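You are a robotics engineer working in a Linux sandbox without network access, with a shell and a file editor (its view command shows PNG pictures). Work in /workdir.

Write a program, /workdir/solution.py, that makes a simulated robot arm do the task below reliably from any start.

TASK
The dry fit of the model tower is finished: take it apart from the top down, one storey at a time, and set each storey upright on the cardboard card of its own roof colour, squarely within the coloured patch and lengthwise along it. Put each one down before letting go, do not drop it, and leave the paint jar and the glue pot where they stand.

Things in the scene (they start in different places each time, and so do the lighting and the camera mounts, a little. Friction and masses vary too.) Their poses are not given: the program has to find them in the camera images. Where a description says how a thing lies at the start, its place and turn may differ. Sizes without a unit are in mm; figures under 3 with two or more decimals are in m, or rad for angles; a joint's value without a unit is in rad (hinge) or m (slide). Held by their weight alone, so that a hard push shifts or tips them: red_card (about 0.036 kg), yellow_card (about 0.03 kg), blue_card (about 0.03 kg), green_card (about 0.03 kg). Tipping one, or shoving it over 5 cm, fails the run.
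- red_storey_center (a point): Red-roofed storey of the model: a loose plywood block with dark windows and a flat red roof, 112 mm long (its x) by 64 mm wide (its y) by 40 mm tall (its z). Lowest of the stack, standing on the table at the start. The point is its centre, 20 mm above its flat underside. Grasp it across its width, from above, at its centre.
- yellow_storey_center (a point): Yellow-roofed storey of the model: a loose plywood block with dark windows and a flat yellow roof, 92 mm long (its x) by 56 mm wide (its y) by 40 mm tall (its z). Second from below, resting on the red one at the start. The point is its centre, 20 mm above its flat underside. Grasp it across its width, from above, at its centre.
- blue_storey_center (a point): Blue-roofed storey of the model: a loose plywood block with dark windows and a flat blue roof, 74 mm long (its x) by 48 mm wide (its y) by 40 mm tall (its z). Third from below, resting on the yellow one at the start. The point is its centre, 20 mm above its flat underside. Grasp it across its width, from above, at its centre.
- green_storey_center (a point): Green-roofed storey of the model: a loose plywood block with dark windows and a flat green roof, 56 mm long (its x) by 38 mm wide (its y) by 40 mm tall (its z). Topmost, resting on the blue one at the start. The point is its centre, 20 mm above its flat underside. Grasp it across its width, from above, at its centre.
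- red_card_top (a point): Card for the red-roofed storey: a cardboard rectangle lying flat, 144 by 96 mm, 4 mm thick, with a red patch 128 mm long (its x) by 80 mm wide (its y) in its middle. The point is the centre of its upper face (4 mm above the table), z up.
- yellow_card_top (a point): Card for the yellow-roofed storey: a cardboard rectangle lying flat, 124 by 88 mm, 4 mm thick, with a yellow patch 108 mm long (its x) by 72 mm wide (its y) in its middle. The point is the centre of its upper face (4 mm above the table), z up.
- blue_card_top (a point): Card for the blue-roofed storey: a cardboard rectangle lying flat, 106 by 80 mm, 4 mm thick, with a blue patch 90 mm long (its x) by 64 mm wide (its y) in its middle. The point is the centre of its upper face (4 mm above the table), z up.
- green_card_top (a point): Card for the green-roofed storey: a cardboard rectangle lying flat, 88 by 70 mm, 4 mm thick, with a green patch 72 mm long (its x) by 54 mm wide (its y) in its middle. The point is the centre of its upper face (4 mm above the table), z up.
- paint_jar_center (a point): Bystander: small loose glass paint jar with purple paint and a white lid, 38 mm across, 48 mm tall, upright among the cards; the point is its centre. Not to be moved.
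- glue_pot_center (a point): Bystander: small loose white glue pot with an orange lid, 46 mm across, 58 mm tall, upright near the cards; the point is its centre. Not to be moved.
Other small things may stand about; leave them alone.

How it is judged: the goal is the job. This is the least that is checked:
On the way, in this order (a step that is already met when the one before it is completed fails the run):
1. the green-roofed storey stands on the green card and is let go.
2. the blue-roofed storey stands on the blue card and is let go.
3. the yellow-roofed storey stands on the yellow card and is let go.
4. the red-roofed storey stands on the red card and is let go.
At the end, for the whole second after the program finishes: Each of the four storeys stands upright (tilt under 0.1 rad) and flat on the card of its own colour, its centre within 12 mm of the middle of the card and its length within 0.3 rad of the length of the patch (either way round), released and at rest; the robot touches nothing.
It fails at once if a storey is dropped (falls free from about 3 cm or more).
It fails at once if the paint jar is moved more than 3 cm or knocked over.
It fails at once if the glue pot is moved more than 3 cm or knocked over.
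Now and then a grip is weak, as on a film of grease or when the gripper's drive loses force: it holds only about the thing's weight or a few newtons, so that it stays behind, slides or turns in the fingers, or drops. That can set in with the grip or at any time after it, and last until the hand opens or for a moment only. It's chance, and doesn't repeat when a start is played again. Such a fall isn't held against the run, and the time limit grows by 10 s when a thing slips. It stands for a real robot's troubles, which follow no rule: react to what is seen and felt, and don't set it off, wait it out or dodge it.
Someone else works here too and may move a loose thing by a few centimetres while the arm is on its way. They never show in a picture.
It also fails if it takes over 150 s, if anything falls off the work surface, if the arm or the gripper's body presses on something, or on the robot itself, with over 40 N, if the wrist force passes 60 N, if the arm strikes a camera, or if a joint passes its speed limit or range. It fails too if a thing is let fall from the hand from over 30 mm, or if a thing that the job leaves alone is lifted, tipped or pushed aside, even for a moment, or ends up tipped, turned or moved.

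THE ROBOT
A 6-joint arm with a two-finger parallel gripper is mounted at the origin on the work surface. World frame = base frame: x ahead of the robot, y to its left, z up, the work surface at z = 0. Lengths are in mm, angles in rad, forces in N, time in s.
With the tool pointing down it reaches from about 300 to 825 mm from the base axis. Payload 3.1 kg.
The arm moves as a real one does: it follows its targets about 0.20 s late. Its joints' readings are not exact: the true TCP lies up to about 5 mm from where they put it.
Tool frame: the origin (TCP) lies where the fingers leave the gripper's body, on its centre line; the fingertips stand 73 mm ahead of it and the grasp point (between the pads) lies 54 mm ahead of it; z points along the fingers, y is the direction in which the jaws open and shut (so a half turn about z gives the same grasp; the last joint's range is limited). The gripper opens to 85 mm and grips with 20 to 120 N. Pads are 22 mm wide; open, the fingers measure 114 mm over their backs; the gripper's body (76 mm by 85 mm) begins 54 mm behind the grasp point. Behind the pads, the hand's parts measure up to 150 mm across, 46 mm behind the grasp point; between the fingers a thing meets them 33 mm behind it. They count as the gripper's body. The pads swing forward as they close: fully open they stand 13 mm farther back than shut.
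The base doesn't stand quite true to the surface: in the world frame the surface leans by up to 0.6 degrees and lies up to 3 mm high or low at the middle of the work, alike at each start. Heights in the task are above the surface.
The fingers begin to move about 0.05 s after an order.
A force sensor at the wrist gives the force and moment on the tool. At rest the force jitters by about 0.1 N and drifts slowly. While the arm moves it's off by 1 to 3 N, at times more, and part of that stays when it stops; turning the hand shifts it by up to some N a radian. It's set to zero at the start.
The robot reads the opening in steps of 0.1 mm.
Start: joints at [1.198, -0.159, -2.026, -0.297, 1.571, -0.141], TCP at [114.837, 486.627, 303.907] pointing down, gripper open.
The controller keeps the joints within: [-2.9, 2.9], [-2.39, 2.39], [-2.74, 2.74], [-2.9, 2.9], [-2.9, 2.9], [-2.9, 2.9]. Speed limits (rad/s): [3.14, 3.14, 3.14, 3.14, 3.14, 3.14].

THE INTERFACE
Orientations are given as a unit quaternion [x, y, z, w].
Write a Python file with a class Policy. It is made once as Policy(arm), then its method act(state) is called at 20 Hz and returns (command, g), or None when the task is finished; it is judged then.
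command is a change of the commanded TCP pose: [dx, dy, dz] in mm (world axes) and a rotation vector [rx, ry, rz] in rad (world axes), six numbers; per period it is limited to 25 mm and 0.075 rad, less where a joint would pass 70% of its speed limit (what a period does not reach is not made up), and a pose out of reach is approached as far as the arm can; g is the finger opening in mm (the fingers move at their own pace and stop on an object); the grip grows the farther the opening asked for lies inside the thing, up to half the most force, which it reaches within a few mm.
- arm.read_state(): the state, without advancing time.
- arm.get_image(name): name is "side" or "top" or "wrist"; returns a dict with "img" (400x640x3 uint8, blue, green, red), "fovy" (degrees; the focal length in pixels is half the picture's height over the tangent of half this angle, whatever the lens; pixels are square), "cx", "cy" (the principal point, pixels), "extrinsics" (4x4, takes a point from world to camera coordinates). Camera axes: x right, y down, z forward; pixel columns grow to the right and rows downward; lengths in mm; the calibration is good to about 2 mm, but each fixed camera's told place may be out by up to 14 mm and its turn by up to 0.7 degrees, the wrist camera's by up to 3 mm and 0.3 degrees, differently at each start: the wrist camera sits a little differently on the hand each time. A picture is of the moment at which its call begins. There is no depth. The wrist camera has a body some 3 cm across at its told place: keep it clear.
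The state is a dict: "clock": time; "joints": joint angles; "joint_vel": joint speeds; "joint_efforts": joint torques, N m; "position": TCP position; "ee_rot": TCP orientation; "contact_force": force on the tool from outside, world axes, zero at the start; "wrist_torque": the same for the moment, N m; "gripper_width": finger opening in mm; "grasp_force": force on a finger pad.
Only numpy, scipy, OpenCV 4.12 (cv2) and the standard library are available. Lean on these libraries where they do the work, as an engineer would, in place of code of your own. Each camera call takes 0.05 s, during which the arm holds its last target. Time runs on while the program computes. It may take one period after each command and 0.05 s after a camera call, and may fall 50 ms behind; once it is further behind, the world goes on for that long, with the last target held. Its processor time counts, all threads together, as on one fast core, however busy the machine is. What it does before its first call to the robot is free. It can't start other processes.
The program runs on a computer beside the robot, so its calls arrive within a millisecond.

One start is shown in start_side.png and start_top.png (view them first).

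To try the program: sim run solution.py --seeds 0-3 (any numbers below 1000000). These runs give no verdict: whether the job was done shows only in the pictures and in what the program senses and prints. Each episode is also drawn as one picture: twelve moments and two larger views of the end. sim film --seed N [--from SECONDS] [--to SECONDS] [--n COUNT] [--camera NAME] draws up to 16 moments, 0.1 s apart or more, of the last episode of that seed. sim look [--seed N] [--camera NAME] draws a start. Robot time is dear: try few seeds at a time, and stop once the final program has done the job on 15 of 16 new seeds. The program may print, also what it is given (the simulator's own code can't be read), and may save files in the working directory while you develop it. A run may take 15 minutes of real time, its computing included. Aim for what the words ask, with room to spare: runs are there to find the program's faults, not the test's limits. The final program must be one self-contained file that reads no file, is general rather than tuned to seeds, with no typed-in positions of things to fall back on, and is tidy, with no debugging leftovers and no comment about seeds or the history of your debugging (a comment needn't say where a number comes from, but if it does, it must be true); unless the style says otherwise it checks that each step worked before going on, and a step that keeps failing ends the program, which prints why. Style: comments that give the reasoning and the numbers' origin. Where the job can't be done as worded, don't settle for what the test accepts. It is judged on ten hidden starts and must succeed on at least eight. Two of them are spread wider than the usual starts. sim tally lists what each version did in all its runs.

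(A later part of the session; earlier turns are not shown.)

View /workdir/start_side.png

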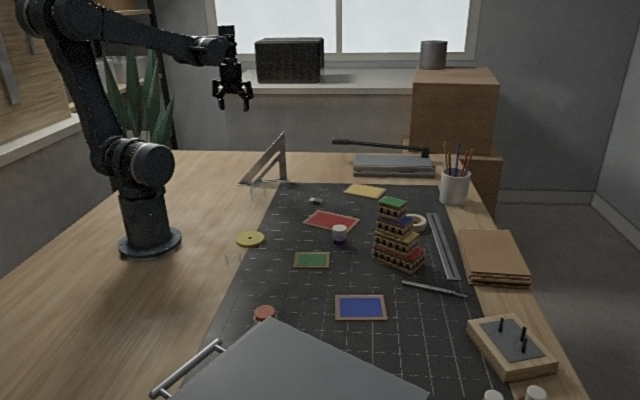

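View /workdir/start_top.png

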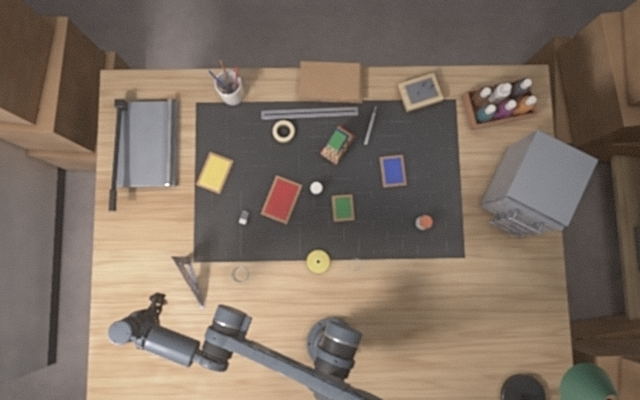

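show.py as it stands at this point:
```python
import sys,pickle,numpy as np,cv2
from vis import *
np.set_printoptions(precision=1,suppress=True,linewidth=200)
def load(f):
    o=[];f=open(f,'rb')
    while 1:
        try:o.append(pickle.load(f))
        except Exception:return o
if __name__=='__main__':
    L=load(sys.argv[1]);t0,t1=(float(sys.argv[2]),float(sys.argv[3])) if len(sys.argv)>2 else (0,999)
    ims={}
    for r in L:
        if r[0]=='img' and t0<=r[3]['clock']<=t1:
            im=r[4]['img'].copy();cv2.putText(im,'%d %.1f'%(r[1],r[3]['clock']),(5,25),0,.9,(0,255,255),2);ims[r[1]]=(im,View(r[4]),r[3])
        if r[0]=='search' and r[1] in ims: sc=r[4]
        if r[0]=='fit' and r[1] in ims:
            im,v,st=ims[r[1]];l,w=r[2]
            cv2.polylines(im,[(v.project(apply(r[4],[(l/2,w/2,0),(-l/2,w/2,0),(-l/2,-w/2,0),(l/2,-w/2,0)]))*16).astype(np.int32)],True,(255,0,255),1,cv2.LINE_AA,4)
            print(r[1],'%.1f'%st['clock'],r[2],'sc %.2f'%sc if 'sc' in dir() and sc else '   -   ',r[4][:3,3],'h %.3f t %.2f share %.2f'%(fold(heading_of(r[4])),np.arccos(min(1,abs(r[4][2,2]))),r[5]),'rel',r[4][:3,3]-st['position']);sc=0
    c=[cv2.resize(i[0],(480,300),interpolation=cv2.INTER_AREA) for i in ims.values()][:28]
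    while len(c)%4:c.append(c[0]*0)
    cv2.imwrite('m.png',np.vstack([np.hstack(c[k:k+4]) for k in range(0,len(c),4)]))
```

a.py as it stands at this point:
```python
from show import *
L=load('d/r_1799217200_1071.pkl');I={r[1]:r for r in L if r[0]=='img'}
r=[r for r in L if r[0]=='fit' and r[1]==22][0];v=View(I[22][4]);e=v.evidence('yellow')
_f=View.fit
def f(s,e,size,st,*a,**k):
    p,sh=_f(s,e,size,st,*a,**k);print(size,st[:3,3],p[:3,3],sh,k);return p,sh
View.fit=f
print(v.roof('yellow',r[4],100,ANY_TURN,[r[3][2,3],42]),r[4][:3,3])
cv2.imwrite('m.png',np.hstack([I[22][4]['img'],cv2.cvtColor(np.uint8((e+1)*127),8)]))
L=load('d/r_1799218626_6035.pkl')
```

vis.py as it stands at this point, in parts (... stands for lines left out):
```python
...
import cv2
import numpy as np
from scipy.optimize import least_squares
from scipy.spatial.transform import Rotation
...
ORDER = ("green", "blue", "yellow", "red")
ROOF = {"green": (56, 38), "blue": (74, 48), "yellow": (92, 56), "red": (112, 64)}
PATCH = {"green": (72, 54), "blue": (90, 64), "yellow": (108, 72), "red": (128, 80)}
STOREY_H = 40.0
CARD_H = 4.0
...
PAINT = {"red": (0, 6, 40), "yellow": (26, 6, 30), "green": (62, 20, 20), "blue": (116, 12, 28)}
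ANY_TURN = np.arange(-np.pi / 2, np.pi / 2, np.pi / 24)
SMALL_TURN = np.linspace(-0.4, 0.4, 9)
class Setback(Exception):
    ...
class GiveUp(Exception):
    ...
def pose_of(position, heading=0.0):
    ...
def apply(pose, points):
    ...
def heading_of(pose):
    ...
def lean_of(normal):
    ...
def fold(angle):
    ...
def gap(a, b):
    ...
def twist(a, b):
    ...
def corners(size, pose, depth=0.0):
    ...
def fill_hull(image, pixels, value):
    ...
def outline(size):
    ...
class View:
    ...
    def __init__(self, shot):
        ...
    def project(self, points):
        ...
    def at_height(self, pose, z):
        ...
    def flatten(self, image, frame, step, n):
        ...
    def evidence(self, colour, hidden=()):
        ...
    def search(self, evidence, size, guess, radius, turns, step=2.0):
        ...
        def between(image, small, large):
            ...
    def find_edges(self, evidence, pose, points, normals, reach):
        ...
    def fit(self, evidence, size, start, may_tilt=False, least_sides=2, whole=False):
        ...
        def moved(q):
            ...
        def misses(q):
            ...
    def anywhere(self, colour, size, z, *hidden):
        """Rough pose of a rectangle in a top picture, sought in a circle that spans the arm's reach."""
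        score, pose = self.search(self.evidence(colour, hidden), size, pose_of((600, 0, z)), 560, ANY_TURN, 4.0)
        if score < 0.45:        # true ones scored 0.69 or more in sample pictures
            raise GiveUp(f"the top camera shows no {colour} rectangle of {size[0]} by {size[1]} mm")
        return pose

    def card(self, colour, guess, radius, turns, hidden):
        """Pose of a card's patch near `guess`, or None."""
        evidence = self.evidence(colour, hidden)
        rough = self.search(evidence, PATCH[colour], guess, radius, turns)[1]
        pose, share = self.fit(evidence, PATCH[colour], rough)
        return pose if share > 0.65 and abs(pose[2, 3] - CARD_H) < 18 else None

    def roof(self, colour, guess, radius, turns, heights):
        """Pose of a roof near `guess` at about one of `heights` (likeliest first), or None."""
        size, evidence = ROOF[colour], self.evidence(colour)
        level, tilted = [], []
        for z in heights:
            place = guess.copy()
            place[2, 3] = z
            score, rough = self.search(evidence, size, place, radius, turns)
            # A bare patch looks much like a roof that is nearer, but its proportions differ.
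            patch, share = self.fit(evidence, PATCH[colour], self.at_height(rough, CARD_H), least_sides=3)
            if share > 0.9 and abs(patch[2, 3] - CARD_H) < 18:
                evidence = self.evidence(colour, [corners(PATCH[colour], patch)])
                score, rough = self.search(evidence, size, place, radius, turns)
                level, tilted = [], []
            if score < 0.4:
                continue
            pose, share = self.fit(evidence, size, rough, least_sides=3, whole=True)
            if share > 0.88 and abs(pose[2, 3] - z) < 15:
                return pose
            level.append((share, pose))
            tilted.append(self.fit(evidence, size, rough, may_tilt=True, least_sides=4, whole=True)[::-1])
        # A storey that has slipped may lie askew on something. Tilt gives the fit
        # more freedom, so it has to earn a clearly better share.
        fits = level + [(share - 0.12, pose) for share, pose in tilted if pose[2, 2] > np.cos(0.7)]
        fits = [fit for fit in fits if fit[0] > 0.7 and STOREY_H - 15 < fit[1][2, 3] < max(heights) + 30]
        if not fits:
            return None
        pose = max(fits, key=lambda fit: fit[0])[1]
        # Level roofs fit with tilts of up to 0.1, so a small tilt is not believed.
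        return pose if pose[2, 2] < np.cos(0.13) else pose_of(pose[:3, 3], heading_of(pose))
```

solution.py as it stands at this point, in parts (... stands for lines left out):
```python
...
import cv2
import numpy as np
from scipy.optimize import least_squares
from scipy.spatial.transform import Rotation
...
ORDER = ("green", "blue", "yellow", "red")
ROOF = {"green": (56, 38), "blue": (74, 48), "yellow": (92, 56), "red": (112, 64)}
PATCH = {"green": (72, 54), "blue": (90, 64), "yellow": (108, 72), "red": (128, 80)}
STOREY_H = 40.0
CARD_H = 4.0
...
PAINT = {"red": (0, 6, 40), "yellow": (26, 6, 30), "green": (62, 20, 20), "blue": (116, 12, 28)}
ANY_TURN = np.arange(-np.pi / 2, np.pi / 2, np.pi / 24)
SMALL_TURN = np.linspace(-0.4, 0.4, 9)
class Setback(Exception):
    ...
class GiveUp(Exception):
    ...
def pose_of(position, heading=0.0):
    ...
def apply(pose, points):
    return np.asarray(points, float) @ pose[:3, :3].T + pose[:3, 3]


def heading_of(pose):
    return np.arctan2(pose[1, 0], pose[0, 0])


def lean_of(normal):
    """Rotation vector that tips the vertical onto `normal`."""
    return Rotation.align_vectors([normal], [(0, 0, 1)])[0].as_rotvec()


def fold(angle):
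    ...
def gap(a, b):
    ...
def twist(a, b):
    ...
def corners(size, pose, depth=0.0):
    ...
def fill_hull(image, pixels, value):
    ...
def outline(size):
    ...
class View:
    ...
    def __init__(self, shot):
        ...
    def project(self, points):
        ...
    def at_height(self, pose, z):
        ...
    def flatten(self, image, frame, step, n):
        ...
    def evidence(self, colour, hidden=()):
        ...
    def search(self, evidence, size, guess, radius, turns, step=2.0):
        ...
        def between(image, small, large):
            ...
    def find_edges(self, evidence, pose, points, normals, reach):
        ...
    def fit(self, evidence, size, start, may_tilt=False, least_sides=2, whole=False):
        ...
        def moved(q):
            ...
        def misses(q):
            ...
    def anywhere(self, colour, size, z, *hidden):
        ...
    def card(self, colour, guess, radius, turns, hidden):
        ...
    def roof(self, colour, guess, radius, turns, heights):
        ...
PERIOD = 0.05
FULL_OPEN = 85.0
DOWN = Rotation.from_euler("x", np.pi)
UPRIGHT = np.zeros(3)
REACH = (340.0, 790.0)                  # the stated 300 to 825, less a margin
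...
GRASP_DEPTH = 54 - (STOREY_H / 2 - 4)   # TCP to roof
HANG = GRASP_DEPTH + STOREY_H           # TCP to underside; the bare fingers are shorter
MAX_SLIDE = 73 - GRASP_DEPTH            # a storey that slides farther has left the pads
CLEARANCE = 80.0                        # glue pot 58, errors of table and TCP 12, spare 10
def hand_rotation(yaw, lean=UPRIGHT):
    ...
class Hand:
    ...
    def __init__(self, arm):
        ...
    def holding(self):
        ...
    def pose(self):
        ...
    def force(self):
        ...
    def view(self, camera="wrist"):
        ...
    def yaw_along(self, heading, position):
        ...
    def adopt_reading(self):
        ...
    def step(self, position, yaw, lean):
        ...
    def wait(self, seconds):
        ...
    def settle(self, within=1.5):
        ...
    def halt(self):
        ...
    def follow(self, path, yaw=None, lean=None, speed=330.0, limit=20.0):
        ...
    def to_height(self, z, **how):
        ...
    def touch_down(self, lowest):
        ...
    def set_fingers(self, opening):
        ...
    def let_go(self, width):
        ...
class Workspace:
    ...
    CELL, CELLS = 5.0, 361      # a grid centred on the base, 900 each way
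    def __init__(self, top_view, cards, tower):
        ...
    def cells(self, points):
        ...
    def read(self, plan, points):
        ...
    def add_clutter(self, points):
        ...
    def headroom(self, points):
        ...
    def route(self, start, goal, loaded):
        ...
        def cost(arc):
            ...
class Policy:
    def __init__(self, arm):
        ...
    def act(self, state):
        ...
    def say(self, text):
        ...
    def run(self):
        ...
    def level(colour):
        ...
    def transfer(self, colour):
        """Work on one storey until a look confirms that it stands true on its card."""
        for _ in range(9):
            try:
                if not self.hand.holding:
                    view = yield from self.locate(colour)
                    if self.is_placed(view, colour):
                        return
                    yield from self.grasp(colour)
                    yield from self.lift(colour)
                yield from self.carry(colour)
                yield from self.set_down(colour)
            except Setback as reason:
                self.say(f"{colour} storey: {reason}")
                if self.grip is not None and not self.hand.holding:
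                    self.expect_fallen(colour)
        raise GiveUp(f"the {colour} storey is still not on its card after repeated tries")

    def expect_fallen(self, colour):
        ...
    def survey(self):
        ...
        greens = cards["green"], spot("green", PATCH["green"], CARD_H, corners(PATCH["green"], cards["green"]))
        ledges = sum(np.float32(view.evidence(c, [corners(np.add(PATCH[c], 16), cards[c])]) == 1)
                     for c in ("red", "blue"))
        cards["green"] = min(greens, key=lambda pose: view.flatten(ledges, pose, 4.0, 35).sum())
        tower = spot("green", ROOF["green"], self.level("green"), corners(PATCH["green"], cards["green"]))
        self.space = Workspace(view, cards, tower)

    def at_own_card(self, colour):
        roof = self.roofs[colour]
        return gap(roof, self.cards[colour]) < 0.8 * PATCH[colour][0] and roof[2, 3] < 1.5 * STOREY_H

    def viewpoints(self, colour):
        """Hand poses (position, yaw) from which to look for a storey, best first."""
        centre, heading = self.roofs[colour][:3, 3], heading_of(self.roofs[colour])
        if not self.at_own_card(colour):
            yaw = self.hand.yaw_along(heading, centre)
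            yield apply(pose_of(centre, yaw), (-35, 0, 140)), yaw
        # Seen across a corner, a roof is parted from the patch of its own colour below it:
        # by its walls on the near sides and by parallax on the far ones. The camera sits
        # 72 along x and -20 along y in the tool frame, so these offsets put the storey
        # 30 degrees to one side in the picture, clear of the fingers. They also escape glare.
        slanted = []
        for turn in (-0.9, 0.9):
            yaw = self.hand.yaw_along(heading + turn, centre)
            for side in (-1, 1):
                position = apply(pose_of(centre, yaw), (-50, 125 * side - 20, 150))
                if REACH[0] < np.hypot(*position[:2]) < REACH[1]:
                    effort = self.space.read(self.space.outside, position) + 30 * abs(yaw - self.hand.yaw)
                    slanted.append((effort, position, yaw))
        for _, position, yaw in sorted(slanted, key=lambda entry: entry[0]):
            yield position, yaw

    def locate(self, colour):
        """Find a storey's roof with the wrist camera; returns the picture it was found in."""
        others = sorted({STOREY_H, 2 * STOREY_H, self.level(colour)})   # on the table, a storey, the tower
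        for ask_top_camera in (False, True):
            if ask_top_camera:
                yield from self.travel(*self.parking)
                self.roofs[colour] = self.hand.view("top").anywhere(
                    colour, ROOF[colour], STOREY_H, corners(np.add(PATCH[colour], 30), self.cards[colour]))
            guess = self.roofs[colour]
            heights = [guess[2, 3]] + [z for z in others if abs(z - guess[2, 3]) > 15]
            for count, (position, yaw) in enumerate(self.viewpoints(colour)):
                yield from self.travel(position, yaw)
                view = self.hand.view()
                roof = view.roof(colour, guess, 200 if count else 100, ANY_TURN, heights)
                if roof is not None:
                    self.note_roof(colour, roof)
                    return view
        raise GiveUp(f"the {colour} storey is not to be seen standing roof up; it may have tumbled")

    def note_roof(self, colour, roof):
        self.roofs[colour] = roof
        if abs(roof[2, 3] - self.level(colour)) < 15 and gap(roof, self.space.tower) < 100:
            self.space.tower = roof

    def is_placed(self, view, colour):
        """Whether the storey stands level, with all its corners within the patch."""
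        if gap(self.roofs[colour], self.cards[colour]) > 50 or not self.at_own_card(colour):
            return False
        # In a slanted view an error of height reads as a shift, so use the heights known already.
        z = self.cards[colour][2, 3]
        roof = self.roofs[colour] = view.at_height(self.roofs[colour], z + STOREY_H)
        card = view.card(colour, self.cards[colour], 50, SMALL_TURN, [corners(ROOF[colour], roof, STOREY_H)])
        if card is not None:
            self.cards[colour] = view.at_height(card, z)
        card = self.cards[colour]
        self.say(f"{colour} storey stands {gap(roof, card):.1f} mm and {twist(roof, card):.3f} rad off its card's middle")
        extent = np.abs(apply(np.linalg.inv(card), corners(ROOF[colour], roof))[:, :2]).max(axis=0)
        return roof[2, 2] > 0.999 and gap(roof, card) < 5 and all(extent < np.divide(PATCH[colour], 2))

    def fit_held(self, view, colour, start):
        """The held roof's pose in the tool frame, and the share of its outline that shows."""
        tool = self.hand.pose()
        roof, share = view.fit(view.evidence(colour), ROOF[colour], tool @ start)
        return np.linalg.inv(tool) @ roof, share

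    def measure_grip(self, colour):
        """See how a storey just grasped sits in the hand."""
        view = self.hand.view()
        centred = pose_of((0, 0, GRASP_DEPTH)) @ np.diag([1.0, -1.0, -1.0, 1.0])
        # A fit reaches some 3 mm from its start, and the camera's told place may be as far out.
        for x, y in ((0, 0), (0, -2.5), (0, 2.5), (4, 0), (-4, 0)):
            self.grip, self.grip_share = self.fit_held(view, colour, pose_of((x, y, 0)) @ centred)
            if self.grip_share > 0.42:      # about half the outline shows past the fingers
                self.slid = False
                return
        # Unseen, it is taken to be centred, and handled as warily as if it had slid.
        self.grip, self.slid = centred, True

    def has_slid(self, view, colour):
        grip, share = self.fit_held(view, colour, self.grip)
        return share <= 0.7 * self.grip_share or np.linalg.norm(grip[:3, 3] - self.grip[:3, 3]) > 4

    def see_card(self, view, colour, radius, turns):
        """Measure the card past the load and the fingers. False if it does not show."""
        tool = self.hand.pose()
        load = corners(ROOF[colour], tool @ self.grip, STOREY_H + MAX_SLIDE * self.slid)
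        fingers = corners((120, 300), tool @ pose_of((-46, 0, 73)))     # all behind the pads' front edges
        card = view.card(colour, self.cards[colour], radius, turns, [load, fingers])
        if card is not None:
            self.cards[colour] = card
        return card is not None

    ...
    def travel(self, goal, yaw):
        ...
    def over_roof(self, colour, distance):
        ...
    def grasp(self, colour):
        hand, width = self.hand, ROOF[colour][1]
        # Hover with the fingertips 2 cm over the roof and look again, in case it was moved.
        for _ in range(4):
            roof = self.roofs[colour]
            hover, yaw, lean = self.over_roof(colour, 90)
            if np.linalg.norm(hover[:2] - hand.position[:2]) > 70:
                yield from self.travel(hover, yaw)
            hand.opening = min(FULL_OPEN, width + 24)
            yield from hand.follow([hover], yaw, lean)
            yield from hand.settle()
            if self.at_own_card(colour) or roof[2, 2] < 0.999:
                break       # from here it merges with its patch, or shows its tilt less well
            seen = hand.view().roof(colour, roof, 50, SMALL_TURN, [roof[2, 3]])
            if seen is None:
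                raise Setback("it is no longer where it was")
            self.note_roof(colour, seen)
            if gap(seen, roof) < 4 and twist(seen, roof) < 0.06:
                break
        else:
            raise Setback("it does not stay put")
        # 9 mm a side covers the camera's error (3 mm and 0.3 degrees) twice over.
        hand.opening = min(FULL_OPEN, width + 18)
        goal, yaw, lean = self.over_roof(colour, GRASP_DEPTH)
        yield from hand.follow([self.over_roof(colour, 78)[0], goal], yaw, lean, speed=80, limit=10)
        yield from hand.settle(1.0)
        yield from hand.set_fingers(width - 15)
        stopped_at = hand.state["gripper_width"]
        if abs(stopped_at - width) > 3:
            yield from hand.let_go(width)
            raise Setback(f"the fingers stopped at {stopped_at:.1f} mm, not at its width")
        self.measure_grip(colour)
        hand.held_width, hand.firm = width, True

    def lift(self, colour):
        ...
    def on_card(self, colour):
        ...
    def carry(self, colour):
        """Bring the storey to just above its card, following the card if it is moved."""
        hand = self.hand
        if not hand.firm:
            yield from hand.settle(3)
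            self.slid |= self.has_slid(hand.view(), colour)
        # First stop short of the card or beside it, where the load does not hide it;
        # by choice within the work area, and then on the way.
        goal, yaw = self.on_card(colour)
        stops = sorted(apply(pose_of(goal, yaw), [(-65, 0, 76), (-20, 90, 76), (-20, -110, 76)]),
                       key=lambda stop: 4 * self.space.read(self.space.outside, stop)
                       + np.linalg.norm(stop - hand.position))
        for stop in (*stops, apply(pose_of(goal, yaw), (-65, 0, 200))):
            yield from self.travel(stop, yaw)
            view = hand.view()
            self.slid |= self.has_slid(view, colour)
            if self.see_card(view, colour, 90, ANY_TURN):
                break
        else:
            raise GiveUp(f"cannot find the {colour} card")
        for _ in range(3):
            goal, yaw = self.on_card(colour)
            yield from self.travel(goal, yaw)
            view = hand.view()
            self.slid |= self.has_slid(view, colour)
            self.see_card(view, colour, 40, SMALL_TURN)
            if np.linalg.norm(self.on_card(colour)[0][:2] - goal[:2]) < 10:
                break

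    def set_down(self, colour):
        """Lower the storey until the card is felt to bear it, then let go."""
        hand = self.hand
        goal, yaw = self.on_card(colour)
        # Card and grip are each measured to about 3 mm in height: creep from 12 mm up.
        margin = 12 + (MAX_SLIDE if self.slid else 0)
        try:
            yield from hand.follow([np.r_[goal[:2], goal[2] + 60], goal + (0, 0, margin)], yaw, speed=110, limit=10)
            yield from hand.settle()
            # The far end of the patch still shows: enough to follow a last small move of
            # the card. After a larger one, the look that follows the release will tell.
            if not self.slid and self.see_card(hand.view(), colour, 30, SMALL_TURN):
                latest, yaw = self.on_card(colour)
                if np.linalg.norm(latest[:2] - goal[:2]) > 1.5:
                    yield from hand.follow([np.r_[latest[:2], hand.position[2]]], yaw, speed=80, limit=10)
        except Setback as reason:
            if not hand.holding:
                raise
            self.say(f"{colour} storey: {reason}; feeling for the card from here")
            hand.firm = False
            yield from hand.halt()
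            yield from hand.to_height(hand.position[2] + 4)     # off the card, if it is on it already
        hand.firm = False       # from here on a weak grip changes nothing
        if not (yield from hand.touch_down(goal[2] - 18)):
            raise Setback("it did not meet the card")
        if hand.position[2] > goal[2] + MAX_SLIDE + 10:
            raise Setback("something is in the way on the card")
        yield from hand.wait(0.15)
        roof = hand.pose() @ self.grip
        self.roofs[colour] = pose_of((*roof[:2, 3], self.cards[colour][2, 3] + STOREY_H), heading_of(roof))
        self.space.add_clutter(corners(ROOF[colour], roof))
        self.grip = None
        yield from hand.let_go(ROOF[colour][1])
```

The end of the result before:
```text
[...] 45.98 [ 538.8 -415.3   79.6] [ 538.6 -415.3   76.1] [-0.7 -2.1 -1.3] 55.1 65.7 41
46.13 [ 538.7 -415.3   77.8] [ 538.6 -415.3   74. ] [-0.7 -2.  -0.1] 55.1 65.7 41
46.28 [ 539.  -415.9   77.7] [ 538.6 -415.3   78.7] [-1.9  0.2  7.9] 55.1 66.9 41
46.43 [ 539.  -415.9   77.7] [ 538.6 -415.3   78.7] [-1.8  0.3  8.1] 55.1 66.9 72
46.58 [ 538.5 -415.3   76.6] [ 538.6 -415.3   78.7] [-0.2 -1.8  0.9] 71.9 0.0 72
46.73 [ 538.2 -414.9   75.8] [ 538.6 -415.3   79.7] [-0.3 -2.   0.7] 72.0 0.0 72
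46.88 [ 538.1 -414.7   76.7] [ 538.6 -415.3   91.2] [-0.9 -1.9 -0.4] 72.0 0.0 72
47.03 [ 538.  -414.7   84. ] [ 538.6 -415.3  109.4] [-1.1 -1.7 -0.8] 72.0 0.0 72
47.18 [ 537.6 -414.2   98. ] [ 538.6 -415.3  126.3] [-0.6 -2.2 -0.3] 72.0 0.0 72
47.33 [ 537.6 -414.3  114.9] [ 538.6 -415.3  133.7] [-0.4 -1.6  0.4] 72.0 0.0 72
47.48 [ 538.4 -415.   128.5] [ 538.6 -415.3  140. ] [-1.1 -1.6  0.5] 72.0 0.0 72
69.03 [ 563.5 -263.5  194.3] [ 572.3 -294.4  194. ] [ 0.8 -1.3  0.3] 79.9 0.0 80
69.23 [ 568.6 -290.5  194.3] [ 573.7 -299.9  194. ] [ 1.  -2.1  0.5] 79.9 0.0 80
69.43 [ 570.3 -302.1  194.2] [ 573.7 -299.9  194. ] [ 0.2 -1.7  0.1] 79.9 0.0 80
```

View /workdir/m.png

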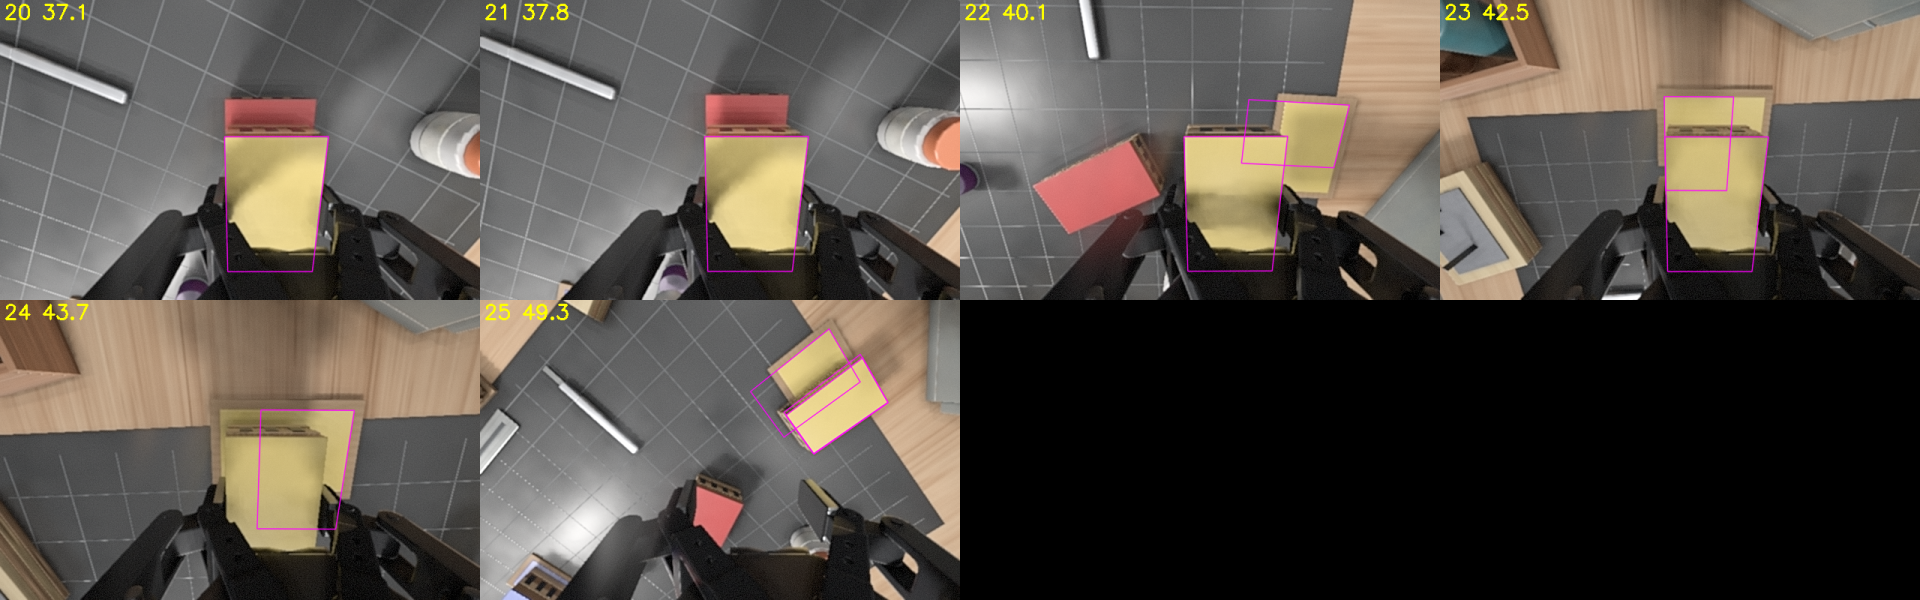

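```bash
cd /workdir; cat > a.py <<'E'
from show import *
L=load('d/r_1799219305_4449.pkl');I={r[1]:r for r in L if r[0]=='img'}
o=[]
for n in(22,23,25):
    v=View(I[n][4]);e=v.evidence('yellow')
    o.append(np.hstack([I[n][4]['img'],cv2.cvtColor(np.uint8((e+1)*127),8),cv2.applyColorMap(np.uint8(np.clip((v.hue-10.)*14,0,255)),cv2.COLORMAP_TURBO)]))
v=View(I[22][4]);print(v.hue[170,400:540:4],v.chroma[170,400:540:4],v.value[170,400:540:4],sep='\n')
print([ (r[2],r[3][:3,3],heading_of(r[3]),r[4]) for r in L if r[0]=='search' and r[1]==1])
cv2.imwrite('m.png',np.vstack(o))
import glob
for f in sorted(glob.glob('d/r_*.pkl')):
    L=load(f);I={r[1]:r for r in L if r[0]=='img'};o=[]
    for r in L:
        if r[0]=='fit' and r[2] in PATCH.values() and r[5]>.9 and I[r[1]][3]['grasp_force']>1 and I[r[1]][3]['position'][2]>140:
            v=View(I[r[1]][4]);l,w=r[2];u=v.project(apply(r[4],[(l/2+4,y,0) for y in range(-20,20,4)]+[(l/2-5,y,0) for y in range(-20,20,4)])).round().astype(int).clip(0,[639,399])
            h=v.hue[u[:,1],u[:,0]];s=v.chroma[u[:,1],u[:,0]]/v.value[u[:,1],u[:,0]]
            if l in(108,128):o.append('%s rim %d/%.2f in %d/%.2f'%('Y' if l==108 else 'R',np.median(h[:10]),np.median(s[:10]),np.median(h[10:]),np.median(s[10:])))
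    print(f[-9:-4],' | '.join(o[:1]+o[-2:]))
E
python3 a.py
```

View /workdir/m.png

```text
[14 15 14 15 15 15 16 21 23 23 23 23 23 23 23 23 23 23 23 23 23 23 23 23 23 23 23 23 20 16 15 14 15 14 14]
[15 24 29 20 28 53 57 74 87 86 84 82 80 78 78 77 77 76 77 78 78 78 79 78 78 79 79 77 59 47 47 49 51 52 52]
[ 73  78  82  89 114 181 178 203 214 208 203 198 192 188 185 183 182 182 183 183 182 180 181 182 181 181 181 183 149 140 138 146 156 158 159]
[((72, 54), array([578.9, 387.8,   4. ]), np.float64(0.2617993877991504), 0.9438579082489014), ((90, 64), array([603.9,  93.3,   4. ]), np.float64(0.13089969389957568), 1.130589246749878), ((108, 72), array([ 572., -416.,    4.]), np.float64(8.881784197001252e-16), 1.1390821933746338), ((128, 80), array([512., 228.,   4.]), np.float64(8.881784197001252e-16), 1.0368499755859375), ((72, 54), array([ 548.2, -182.3,    4. ]), np.float64(-1.0471975511965974), 0.8091414570808411), ((56, 38), array([ 525.8, -167.5,  160. ]), np.float64(-1.0471975511965974), 1.1016650199890137)]
_4394 Y rim 14/0.34 in 23/0.41 | Y rim 14/0.34 in 23/0.41 | R rim 14/0.32 in 0/0.52
_4470 Y rim 15/0.30 in 23/0.40 | Y rim 15/0.30 in 23/0.40 | R rim 15/0.31 in 0/0.53
_6052 Y rim 14/0.32 in 23/0.40 | R rim 14/0.30 in 1/0.48 | R rim 14/0.31 in 1/0.48
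_7297 Y rim 14/0.34 in 23/0.40 | Y rim 14/0.34 in 23/0.40 | R rim 13/0.34 in 1/0.50
_3289 Y rim 15/0.34 in 22/0.42 | R rim 15/0.33 in 1/0.53 | R rim 15/0.34 in 1/0.53
_1071 Y rim 15/0.34 in 23/0.41 | Y rim 15/0.34 in 23/0.41 | R rim 15/0.34 in 1/0.54
_4691 Y rim 16/0.31 in 23/0.40 | Y rim 16/0.31 in 23/0.40 | R rim 16/0.31 in 0/0.51
_2597 Y rim 17/0.32 in 24/0.40 | Y rim 17/0.32 in 24/0.40 | R rim 16/0.33 in 0/0.54
_4903 Y rim 16/0.32 in 23/0.40 | Y rim 16/0.32 in 23/0.40 | R rim 16/0.32 in 1/0.54
_6247 Y rim 15/0.33 in 22/0.42 | Y rim 15/0.33 in 22/0.42 | R rim 14/0.32 in 1/0.52
_3055 Y rim 15/0.32 in 23/0.41 | Y rim 15/0.32 in 23/0.41 | R rim 15/0.31 in 1/0.50
_4835 Y rim 14/0.31 in 23/0.41 | R rim 14/0.30 in 0/0.47 | R rim 14/0.31 in 0/0.54
_6228 Y rim 14/0.33 in 23/0.42 | R rim 14/0.31 in 0/0.52 | R rim 14/0.32 in 0/0.53
_3557 
_5855 
_6035 Y rim 15/0.32 in 23/0.40 | R rim 14/0.31 in 0/0.46 | R rim 14/0.31 in 1/0.50
_6702 
_1494 Y rim 16/0.30 in 23/0.40 | R rim 15/0.30 in 0/0.50 | R rim 15/0.30 in 1/0.51
_4449 R rim 15/0.31 in 0/0.41 | R rim 15/0.31 in 0/0.41 | R rim 15/0.31 in 0/0.53
_5876 Y rim 14/0.29 in 24/0.39 | R rim 14/0.30 in 0/0.51 | R rim 14/0.29 in 0/0.51
_6783 Y rim 16/0.30 in 23/0.40 | R rim 15/0.30 in 0/0.55 | R rim 15/0.30 in 0/0.53
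```

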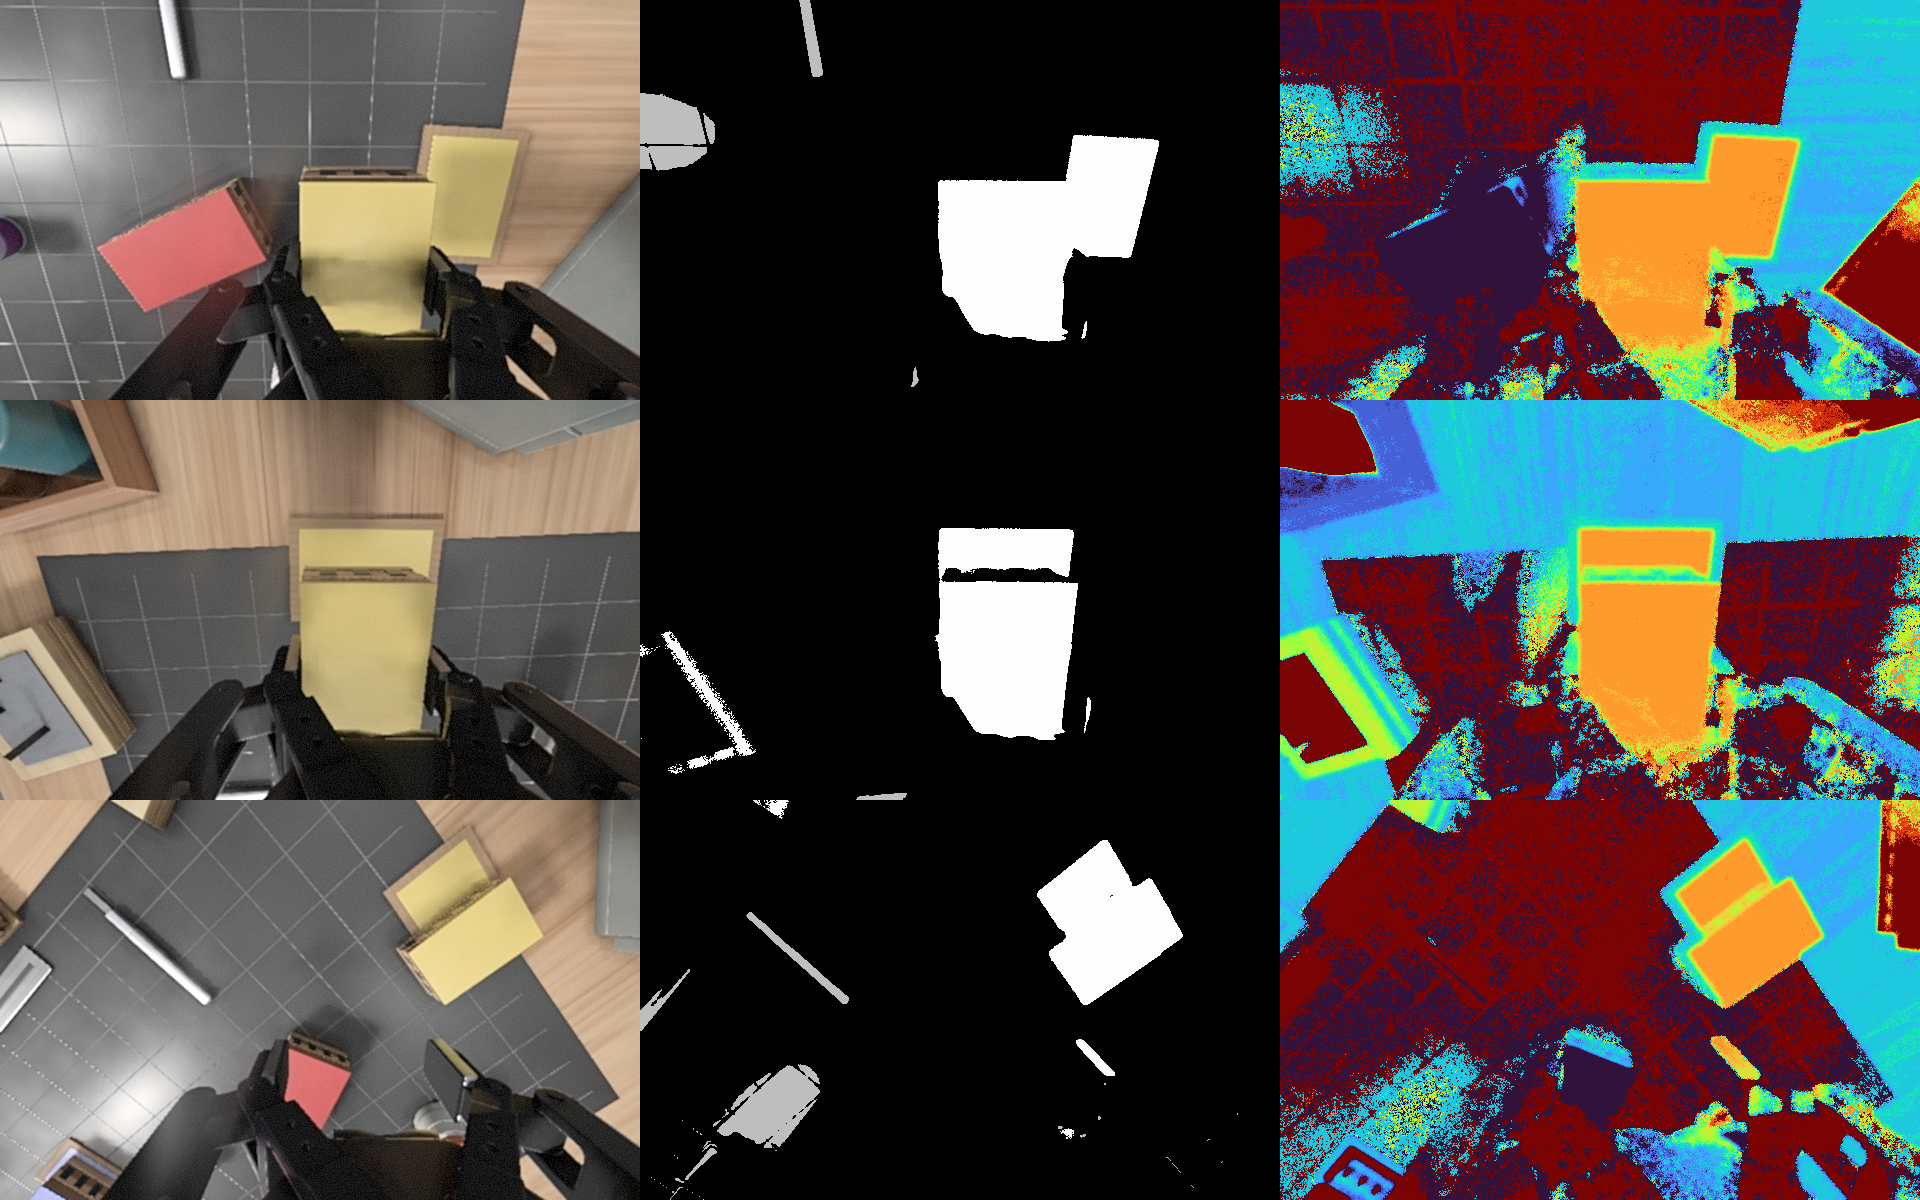

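```bash
cd /workdir; python3 - <<'E'
def rep(a,b):
    global s
    assert s.count(a)==1,a
    s=s.replace(a,b)
s=open('vis.py').read()
a=s.index("    def card(self,");b=s.index("    def roof(self")
s=s[:a]+'''    def contradiction(self, evidence, size, pose):
        """Share of non-paint inside a rectangle, or of paint in the band 2 to 6 mm around it if that is more."""
        n = size[0] + 13
        flat = self.flatten(evidence, pose, 1.0, n)
        x, y = np.abs(np.meshgrid(*2 * [np.arange(n) - (n - 1) / 2]))
        beyond = np.maximum(x - size[0] / 2, y - size[1] / 2)
        inside, band = flat[(beyond < -2) & (flat != 0)], flat[(beyond > 2) & (beyond < 6) & (flat != 0)]
        return max(np.mean(inside < 0), np.mean(band > 0.75)) if len(inside) and len(band) else 1.0

    def card(self, colour, guess, radius, hidden, any_turn=False):
        """Pose of a card's patch near `guess`, or None.

        A half-hidden patch shares a corner with a rectangle laid across it, so the
        expected heading is tried first and a fit must agree with all that is in sight.
        """
        size, evidence = PATCH[colour], self.evidence(colour, hidden)
        for turns in (SMALL_TURN, ANY_TURN) if any_turn else (SMALL_TURN,):
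            pose, share = self.fit(evidence, size, self.search(evidence, size, guess, radius, turns)[1])
            if share > 0.75 and abs(pose[2, 3] - CARD_H) < 18 and self.contradiction(evidence, size, pose) < 0.1:
                return pose
        return None

'''+s[b:]
open('vis.py','w').write(s)
E
cat > ev3.py <<'E'
exec(open('vis.py').read()+open('ctl.py').read())
from show import load
import glob,sys,collections
np.set_printoptions(precision=1,suppress=True)
col={v:k for k,v in list(ROOF.items())+list(PATCH.items())}
res=collections.defaultdict(list)
for f in sorted(glob.glob('d/r_*.pkl')):
    if f[-8:-4] in('4394','3557','5855','6702'):continue
    L=load(f);I={r[1]:r for r in L if r[0]=='img'};grip=None;F=collections.defaultdict(list);prev=None
    for r in L:
        if r[0]=='fit':F[r[1]].append((r,prev[0]=='search'))
        prev=r
    for n,fs in F.items():
        st=I[n][3];tool=np.eye(4);tool[:3,:3]=Rotation.from_quat(st['ee_rot']).as_matrix();tool[:3,3]=st['position'];held=st['grasp_force']>1
        c=col[fs[0][0][2]];roofs=[r for r,_ in fs if r[2] in ROOF.values() and r[5]>.3]
        if held and roofs: grip=np.linalg.inv(tool)@max(roofs,key=lambda r:r[5])[4]
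        r=fs[-1][0]
        if r[2] not in PATCH.values() or (not held and not roofs):continue
        hid=[corners(ROOF[c],tool@grip,40),corners((120,300),tool@pose_of((-46,0,73)))] if held else [corners(ROOF[c],max(roofs,key=lambda r:r[5])[4],40)]
        v=View(I[n][4]);e=v.evidence(c,hid);p,s=v.fit(e,r[2],r[3]);k=v.contradiction(e,r[2],p)
        kind='inspect' if not held else 'low' if st['position'][2]<130 else 'high'
        res[kind].append((s,k))
        if s<=.75 or k>=.1: 
            g=r[4].copy()
            q=v.card(c,g,90,hid,True)
            print(f[-8:-4],n,kind,c,'%.2f %.2f'%(s,k),None if q is None else (q[:3,3]-p[:3,3],round(heading_of(q),2)))
for k,v in res.items():print(k,len(v),np.percentile(v,[2,10,50,90,98],axis=0).T*100)
E
python3 ev3.py
```

```text
6035 34 high yellow 0.89 0.32 None
4449 22 high yellow 0.71 0.16 (array([-19.7, -23. ,  -8.5]), np.float64(3.09))
4449 23 high yellow 0.79 0.13 (array([-18.2, -16.5,  -6.9]), np.float64(3.08))
4449 25 inspect yellow 0.48 0.39 (array([-20.1, -21.1,  -8.5]), np.float64(3.09))
4449 36 inspect yellow 0.48 0.38 (array([-20.2, -21.3,  -8.4]), np.float64(3.09))
6783 32 low red 0.00 0.00 (array([0.1, 0.7, 2.6]), np.float64(0.08))
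6783 33 inspect red 0.00 0.00 None
high 100 [[ 89.3 100.  100.  100.  100. ]
 [  0.    0.    0.    0.   12.9]]
low 71 [[ 85.   93.3 100.  100.  100. ]
 [  0.    0.    0.    0.    0.6]]
inspect 91 [[ 48.1  92.3  99.  100.  100. ]
 [  0.    0.    0.    0.    7.9]]
```

```bash
cd /workdir; python3 - <<'E'
def rep(a,b):
    global s
    assert s.count(a)==1,a
    s=s.replace(a,b)
s=open('vis.py').read()
rep("if share > 0.75 and abs(pose[2, 3] - CARD_H)","if share > 0.82 and abs(pose[2, 3] - CARD_H)")
open('vis.py','w').write(s)
s=open('ctl.py').read()
rep('''                    view = yield from self.locate(colour)
                    if self.is_placed(view, colour):''','''                    yield from self.locate(colour)
                    if self.is_placed(colour):''')
a=s.index("    def locate(self");b=s.index("    def fit_held(")
s=s[:a]+'''    def locate(self, colour):
        """Measure a storey's pose. If it is not where expected, ask the top camera where to look."""
        if (yield from self.look_around(colour)):
            return
        yield from self.travel(*self.parking)
        card = corners(np.add(PATCH[colour], 30), self.cards[colour])
        self.roofs[colour] = self.hand.view("top").anywhere(colour, ROOF[colour], STOREY_H, card)
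        if not (yield from self.look_around(colour)):
            raise GiveUp(f"the {colour} storey is not to be seen standing roof up; it may have tumbled")

    def look_around(self, colour):
        """Try one viewpoint after another until the roof shows and, if it is on its card, the card too."""
        guess, found = self.roofs[colour], False
        others = sorted({STOREY_H, 2 * STOREY_H, self.level(colour)})   # on the table, a storey, the tower
        heights = [guess[2, 3]] + [z for z in others if abs(z - guess[2, 3]) > 15]
        for count, (position, yaw) in enumerate(self.viewpoints(colour)):
            yield from self.travel(position, yaw)
            view = self.hand.view()
            roof = view.roof(colour, guess, 200 if count else 100, ANY_TURN, heights)
            if roof is not None:
                self.note_roof(colour, roof)
                found = True
                if not self.at_own_card(colour, within=25) or self.see_card_beneath(view, colour):
                    return True
        if found:
            self.say(f"the {colour} card does not show under its storey; going by where it was last seen")
        return found

    def note_roof(self, colour, roof):
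        self.roofs[colour] = roof
        if abs(roof[2, 3] - self.level(colour)) < 15 and gap(roof, self.space.tower) < 100:
            self.space.tower = roof

    def see_card_beneath(self, view, colour):
        """Measure a card in the same picture as the storey on it, so that the camera's errors cancel."""
        # In a slanted view an error of height reads as a shift, so use the heights known already.
        z = self.cards[colour][2, 3]
        roof = self.roofs[colour] = view.at_height(self.roofs[colour], z + STOREY_H)
        card = view.card(colour, self.cards[colour], 50, [corners(ROOF[colour], roof, STOREY_H)], any_turn=True)
        if card is not None:
            self.cards[colour] = view.at_height(card, z)
        return card is not None

    def is_placed(self, colour):
        """Whether the storey stands level, near the middle and with all its corners within the patch."""
        if not self.at_own_card(colour, within=25):
            return False
        roof, card = self.roofs[colour], self.cards[colour]
        self.say(f"{colour} storey stands {gap(roof, card):.1f} mm and {twist(roof, card):.3f} rad off true")
        extent = np.abs(apply(np.linalg.inv(card), corners(ROOF[colour], roof))[:, :2]).max(axis=0)
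        # 5 mm is well inside both the patch's 8 mm margin and the 12 mm allowed.
        return is_level(roof) and gap(roof, card) < 5 and all(extent < np.divide(PATCH[colour], 2))

'''+s[b:]
a=s.index("    def at_own_card(");b=s.index("    def viewpoints(")
s=s[:a]+'''    def at_own_card(self, colour, within=None):
        """Whether a storey is down by its card; by default, near enough to overlap the patch in a picture."""
        roof = self.roofs[colour]
        return gap(roof, self.cards[colour]) < (within or 0.8 * PATCH[colour][0]) and roof[2, 3] < 1.5 * STOREY_H

'''+s[b:]
rep("or roof[2, 2] < 0.999:","or not is_level(roof):")
rep("def see_card(self, view, colour, radius, turns):","def see_card(self, view, colour, radius, any_turn=False):")
rep("radius, turns, [load, fingers])","radius, [load, fingers], any_turn)")
rep("[(-65, 0, 76), (-20, 90, 76), (-20, -110, 76)]","[(-75, 0, 76), (-50, 95, 76), (-50, -115, 76)]")
rep("(-65, 0, 200)","(-90, 0, 200)")
rep("self.see_card(view, colour, 90, ANY_TURN)","self.see_card(view, colour, 90, any_turn=True)")
a=s.index("        for _ in range(3):\n            goal, yaw = self.on_card");b=s.index("        if not (yield from hand.touch_down(goal[2] - 18))")
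s=s[:a]+'''        # From straight above, the far end of the patch still shows past the load.
        goal, yaw = self.on_card(colour)
        yield from self.travel(goal, yaw)
        view = hand.view()
        self.slid |= self.has_slid(view, colour)
        self.see_card(view, colour, 45)
        if np.linalg.norm(self.on_card(colour)[0][:2] - goal[:2]) > 10:
            yield from self.travel(*self.on_card(colour))

    def set_down(self, colour):
        """Lower the storey until the card is felt to bear it, then let go."""
        hand = self.hand
        goal, yaw = self.on_card(colour)
        # Card and grip are each measured to about 3 mm in height: creep from 12 mm up.
        margin = 12 + (MAX_SLIDE if self.slid else 0)
        try:
            yield from hand.follow([goal + (0, 0, 60), goal + (0, 0, margin)], yaw, speed=110, limit=10)
            yield from hand.settle()
        except Setback as reason:
            if not hand.holding:
                raise
            self.say(f"{colour} storey: {reason}; feeling for the card from here")
            hand.firm, self.slid = False, True
            yield from hand.halt()
            yield from hand.to_height(hand.position[2] + 4)     # off the card, if it is on it already
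        hand.firm = False       # this low, a weak grip calls for nothing but going on
        # A last look. Should it miss a move of the card, the look after the release will tell.
        if not self.slid and self.see_card(hand.view(), colour, 40):
            latest, yaw = self.on_card(colour)
            shift = np.linalg.norm(latest[:2] - goal[:2])
            if shift > 6:       # too far to go sideways at this height
                raise Setback("its card has moved")
            if shift > 1.5:
                yield from hand.follow([np.r_[latest[:2], hand.position[2]]], yaw, speed=40, limit=10)
'''+s[b:]
open('ctl.py','w').write(s)
s=open('vis.py').read()
rep("def lean_of(",'''def is_level(pose):
    return pose[2, 2] > 0.999


def lean_of(''')
open('vis.py','w').write(s)
E
cat vis.py ctl.py > solution.py; cat solution.py dbg.py > dev.py; sim run dev.py --seeds 19,21,22,23 || echo fail
```

```text
seed 19: ran (71.33 s, 0.33 s of it while the program computed)
  peaks (forces smoothed over 0.04 s; joint_speed as a share of its limit): {'wrist_N': 8.12, 'joint_speed': 0.44}
  printed:
    d/r_1799219768_4449.pkl
    [ 12.0 s] green storey: the grip went weak
    [ 19.9 s] green storey stands 1.2 mm and 0.016 rad off true
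    [ 34.4 s] blue storey stands 0.4 mm and 0.013 rad off true
    [ 49.2 s] yellow storey stands 0.3 mm and 0.002 rad off true
    [ 63.5 s] red storey stands 0.9 mm and 0.008 rad off true
    [ 65.1 s] green storey stands 1.1 mm and 0.006 rad off true
    [ 66.9 s] blue storey stands 1.1 mm and 0.008 rad off true
    [ 70.0 s] yellow storey stands 0.3 mm and 0.003 rad off true
    [ 70.0 s] done: each storey was seen standing on its card
seed 21: ran (68.88 s, 0.58 s of it while the program computed)
  peaks (forces smoothed over 0.04 s; joint_speed as a share of its limit): {'wrist_N': 10.52, 'joint_speed': 0.45}
  printed:
    d/r_1799219773_5182.pkl
    [ 17.8 s] green storey stands 0.6 mm and 0.017 rad off true
    [ 31.5 s] blue storey stands 0.4 mm and 0.003 rad off true
    [ 45.5 s] yellow storey stands 0.3 mm and 0.002 rad off true
    [ 60.6 s] red storey stands 1.2 mm and 0.020 rad off true
    [ 63.2 s] green storey stands 0.5 mm and 0.012 rad off true
    [ 64.9 s] blue storey stands 0.4 mm and 0.003 rad off true
    [ 67.5 s] yellow storey stands 0.2 mm and 0.002 rad off true
    [ 67.5 s] done: each storey was seen standing on its card
seed 22: ran (72.74 s, 0.24 s of it while the program computed)
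  peaks (forces smoothed over 0.04 s; joint_speed as a share of its limit): {'wrist_N': 9.28, 'joint_speed': 0.44}
  printed:
    d/r_1799219773_6278.pkl
    [ 15.7 s] green storey stands 0.5 mm and 0.001 rad off true
    [ 28.9 s] blue storey stands 0.3 mm and 0.011 rad off true
    [ 34.8 s] yellow storey: the grip went weak
    [ 48.1 s] yellow storey stands 0.7 mm and 0.005 rad off true
    [ 63.5 s] red storey stands 1.4 mm and 0.007 rad off true
    [ 67.1 s] green storey stands 0.7 mm and 0.002 rad off true
    [ 70.1 s] blue storey stands 0.4 mm and 0.010 rad off true
    [ 71.4 s] yellow storey stands 0.8 mm and 0.004 rad off true
    [ 71.4 s] done: each storey was seen standing on its card
seed 23: ran (69.87 s, 0.32 s of it while the program computed)
  peaks (forces smoothed over 0.04 s; joint_speed as a share of its limit): {'wrist_N': 9.21, 'joint_speed': 0.45}; upsets: ['green_card was moved 27 mm at 2.5 s']
  printed:
    d/r_1799219773_3452.pkl
    [ 18.5 s] green storey stands 2.5 mm and 0.011 rad off true
    [ 31.5 s] blue storey stands 0.5 mm and 0.000 rad off true
    [ 47.2 s] yellow storey stands 0.2 mm and 0.002 rad off true
    [ 63.0 s] red storey stands 1.4 mm and 0.007 rad off true
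    [ 64.4 s] green storey stands 2.5 mm and 0.013 rad off true
    [ 67.3 s] blue storey stands 0.4 mm and 0.001 rad off true
    [ 68.5 s] yellow storey stands 0.2 mm and 0.002 rad off true
    [ 68.5 s] done: each storey was seen standing on its card
seed 19 drawn, picture: /workdir/pics/film_26_19.png
seed 21 drawn, picture: /workdir/pics/film_26_21.png
seed 22 drawn, picture: /workdir/pics/film_26_22.png
seed 23 drawn, picture: /workdir/pics/film_26_23.png
4 run
```

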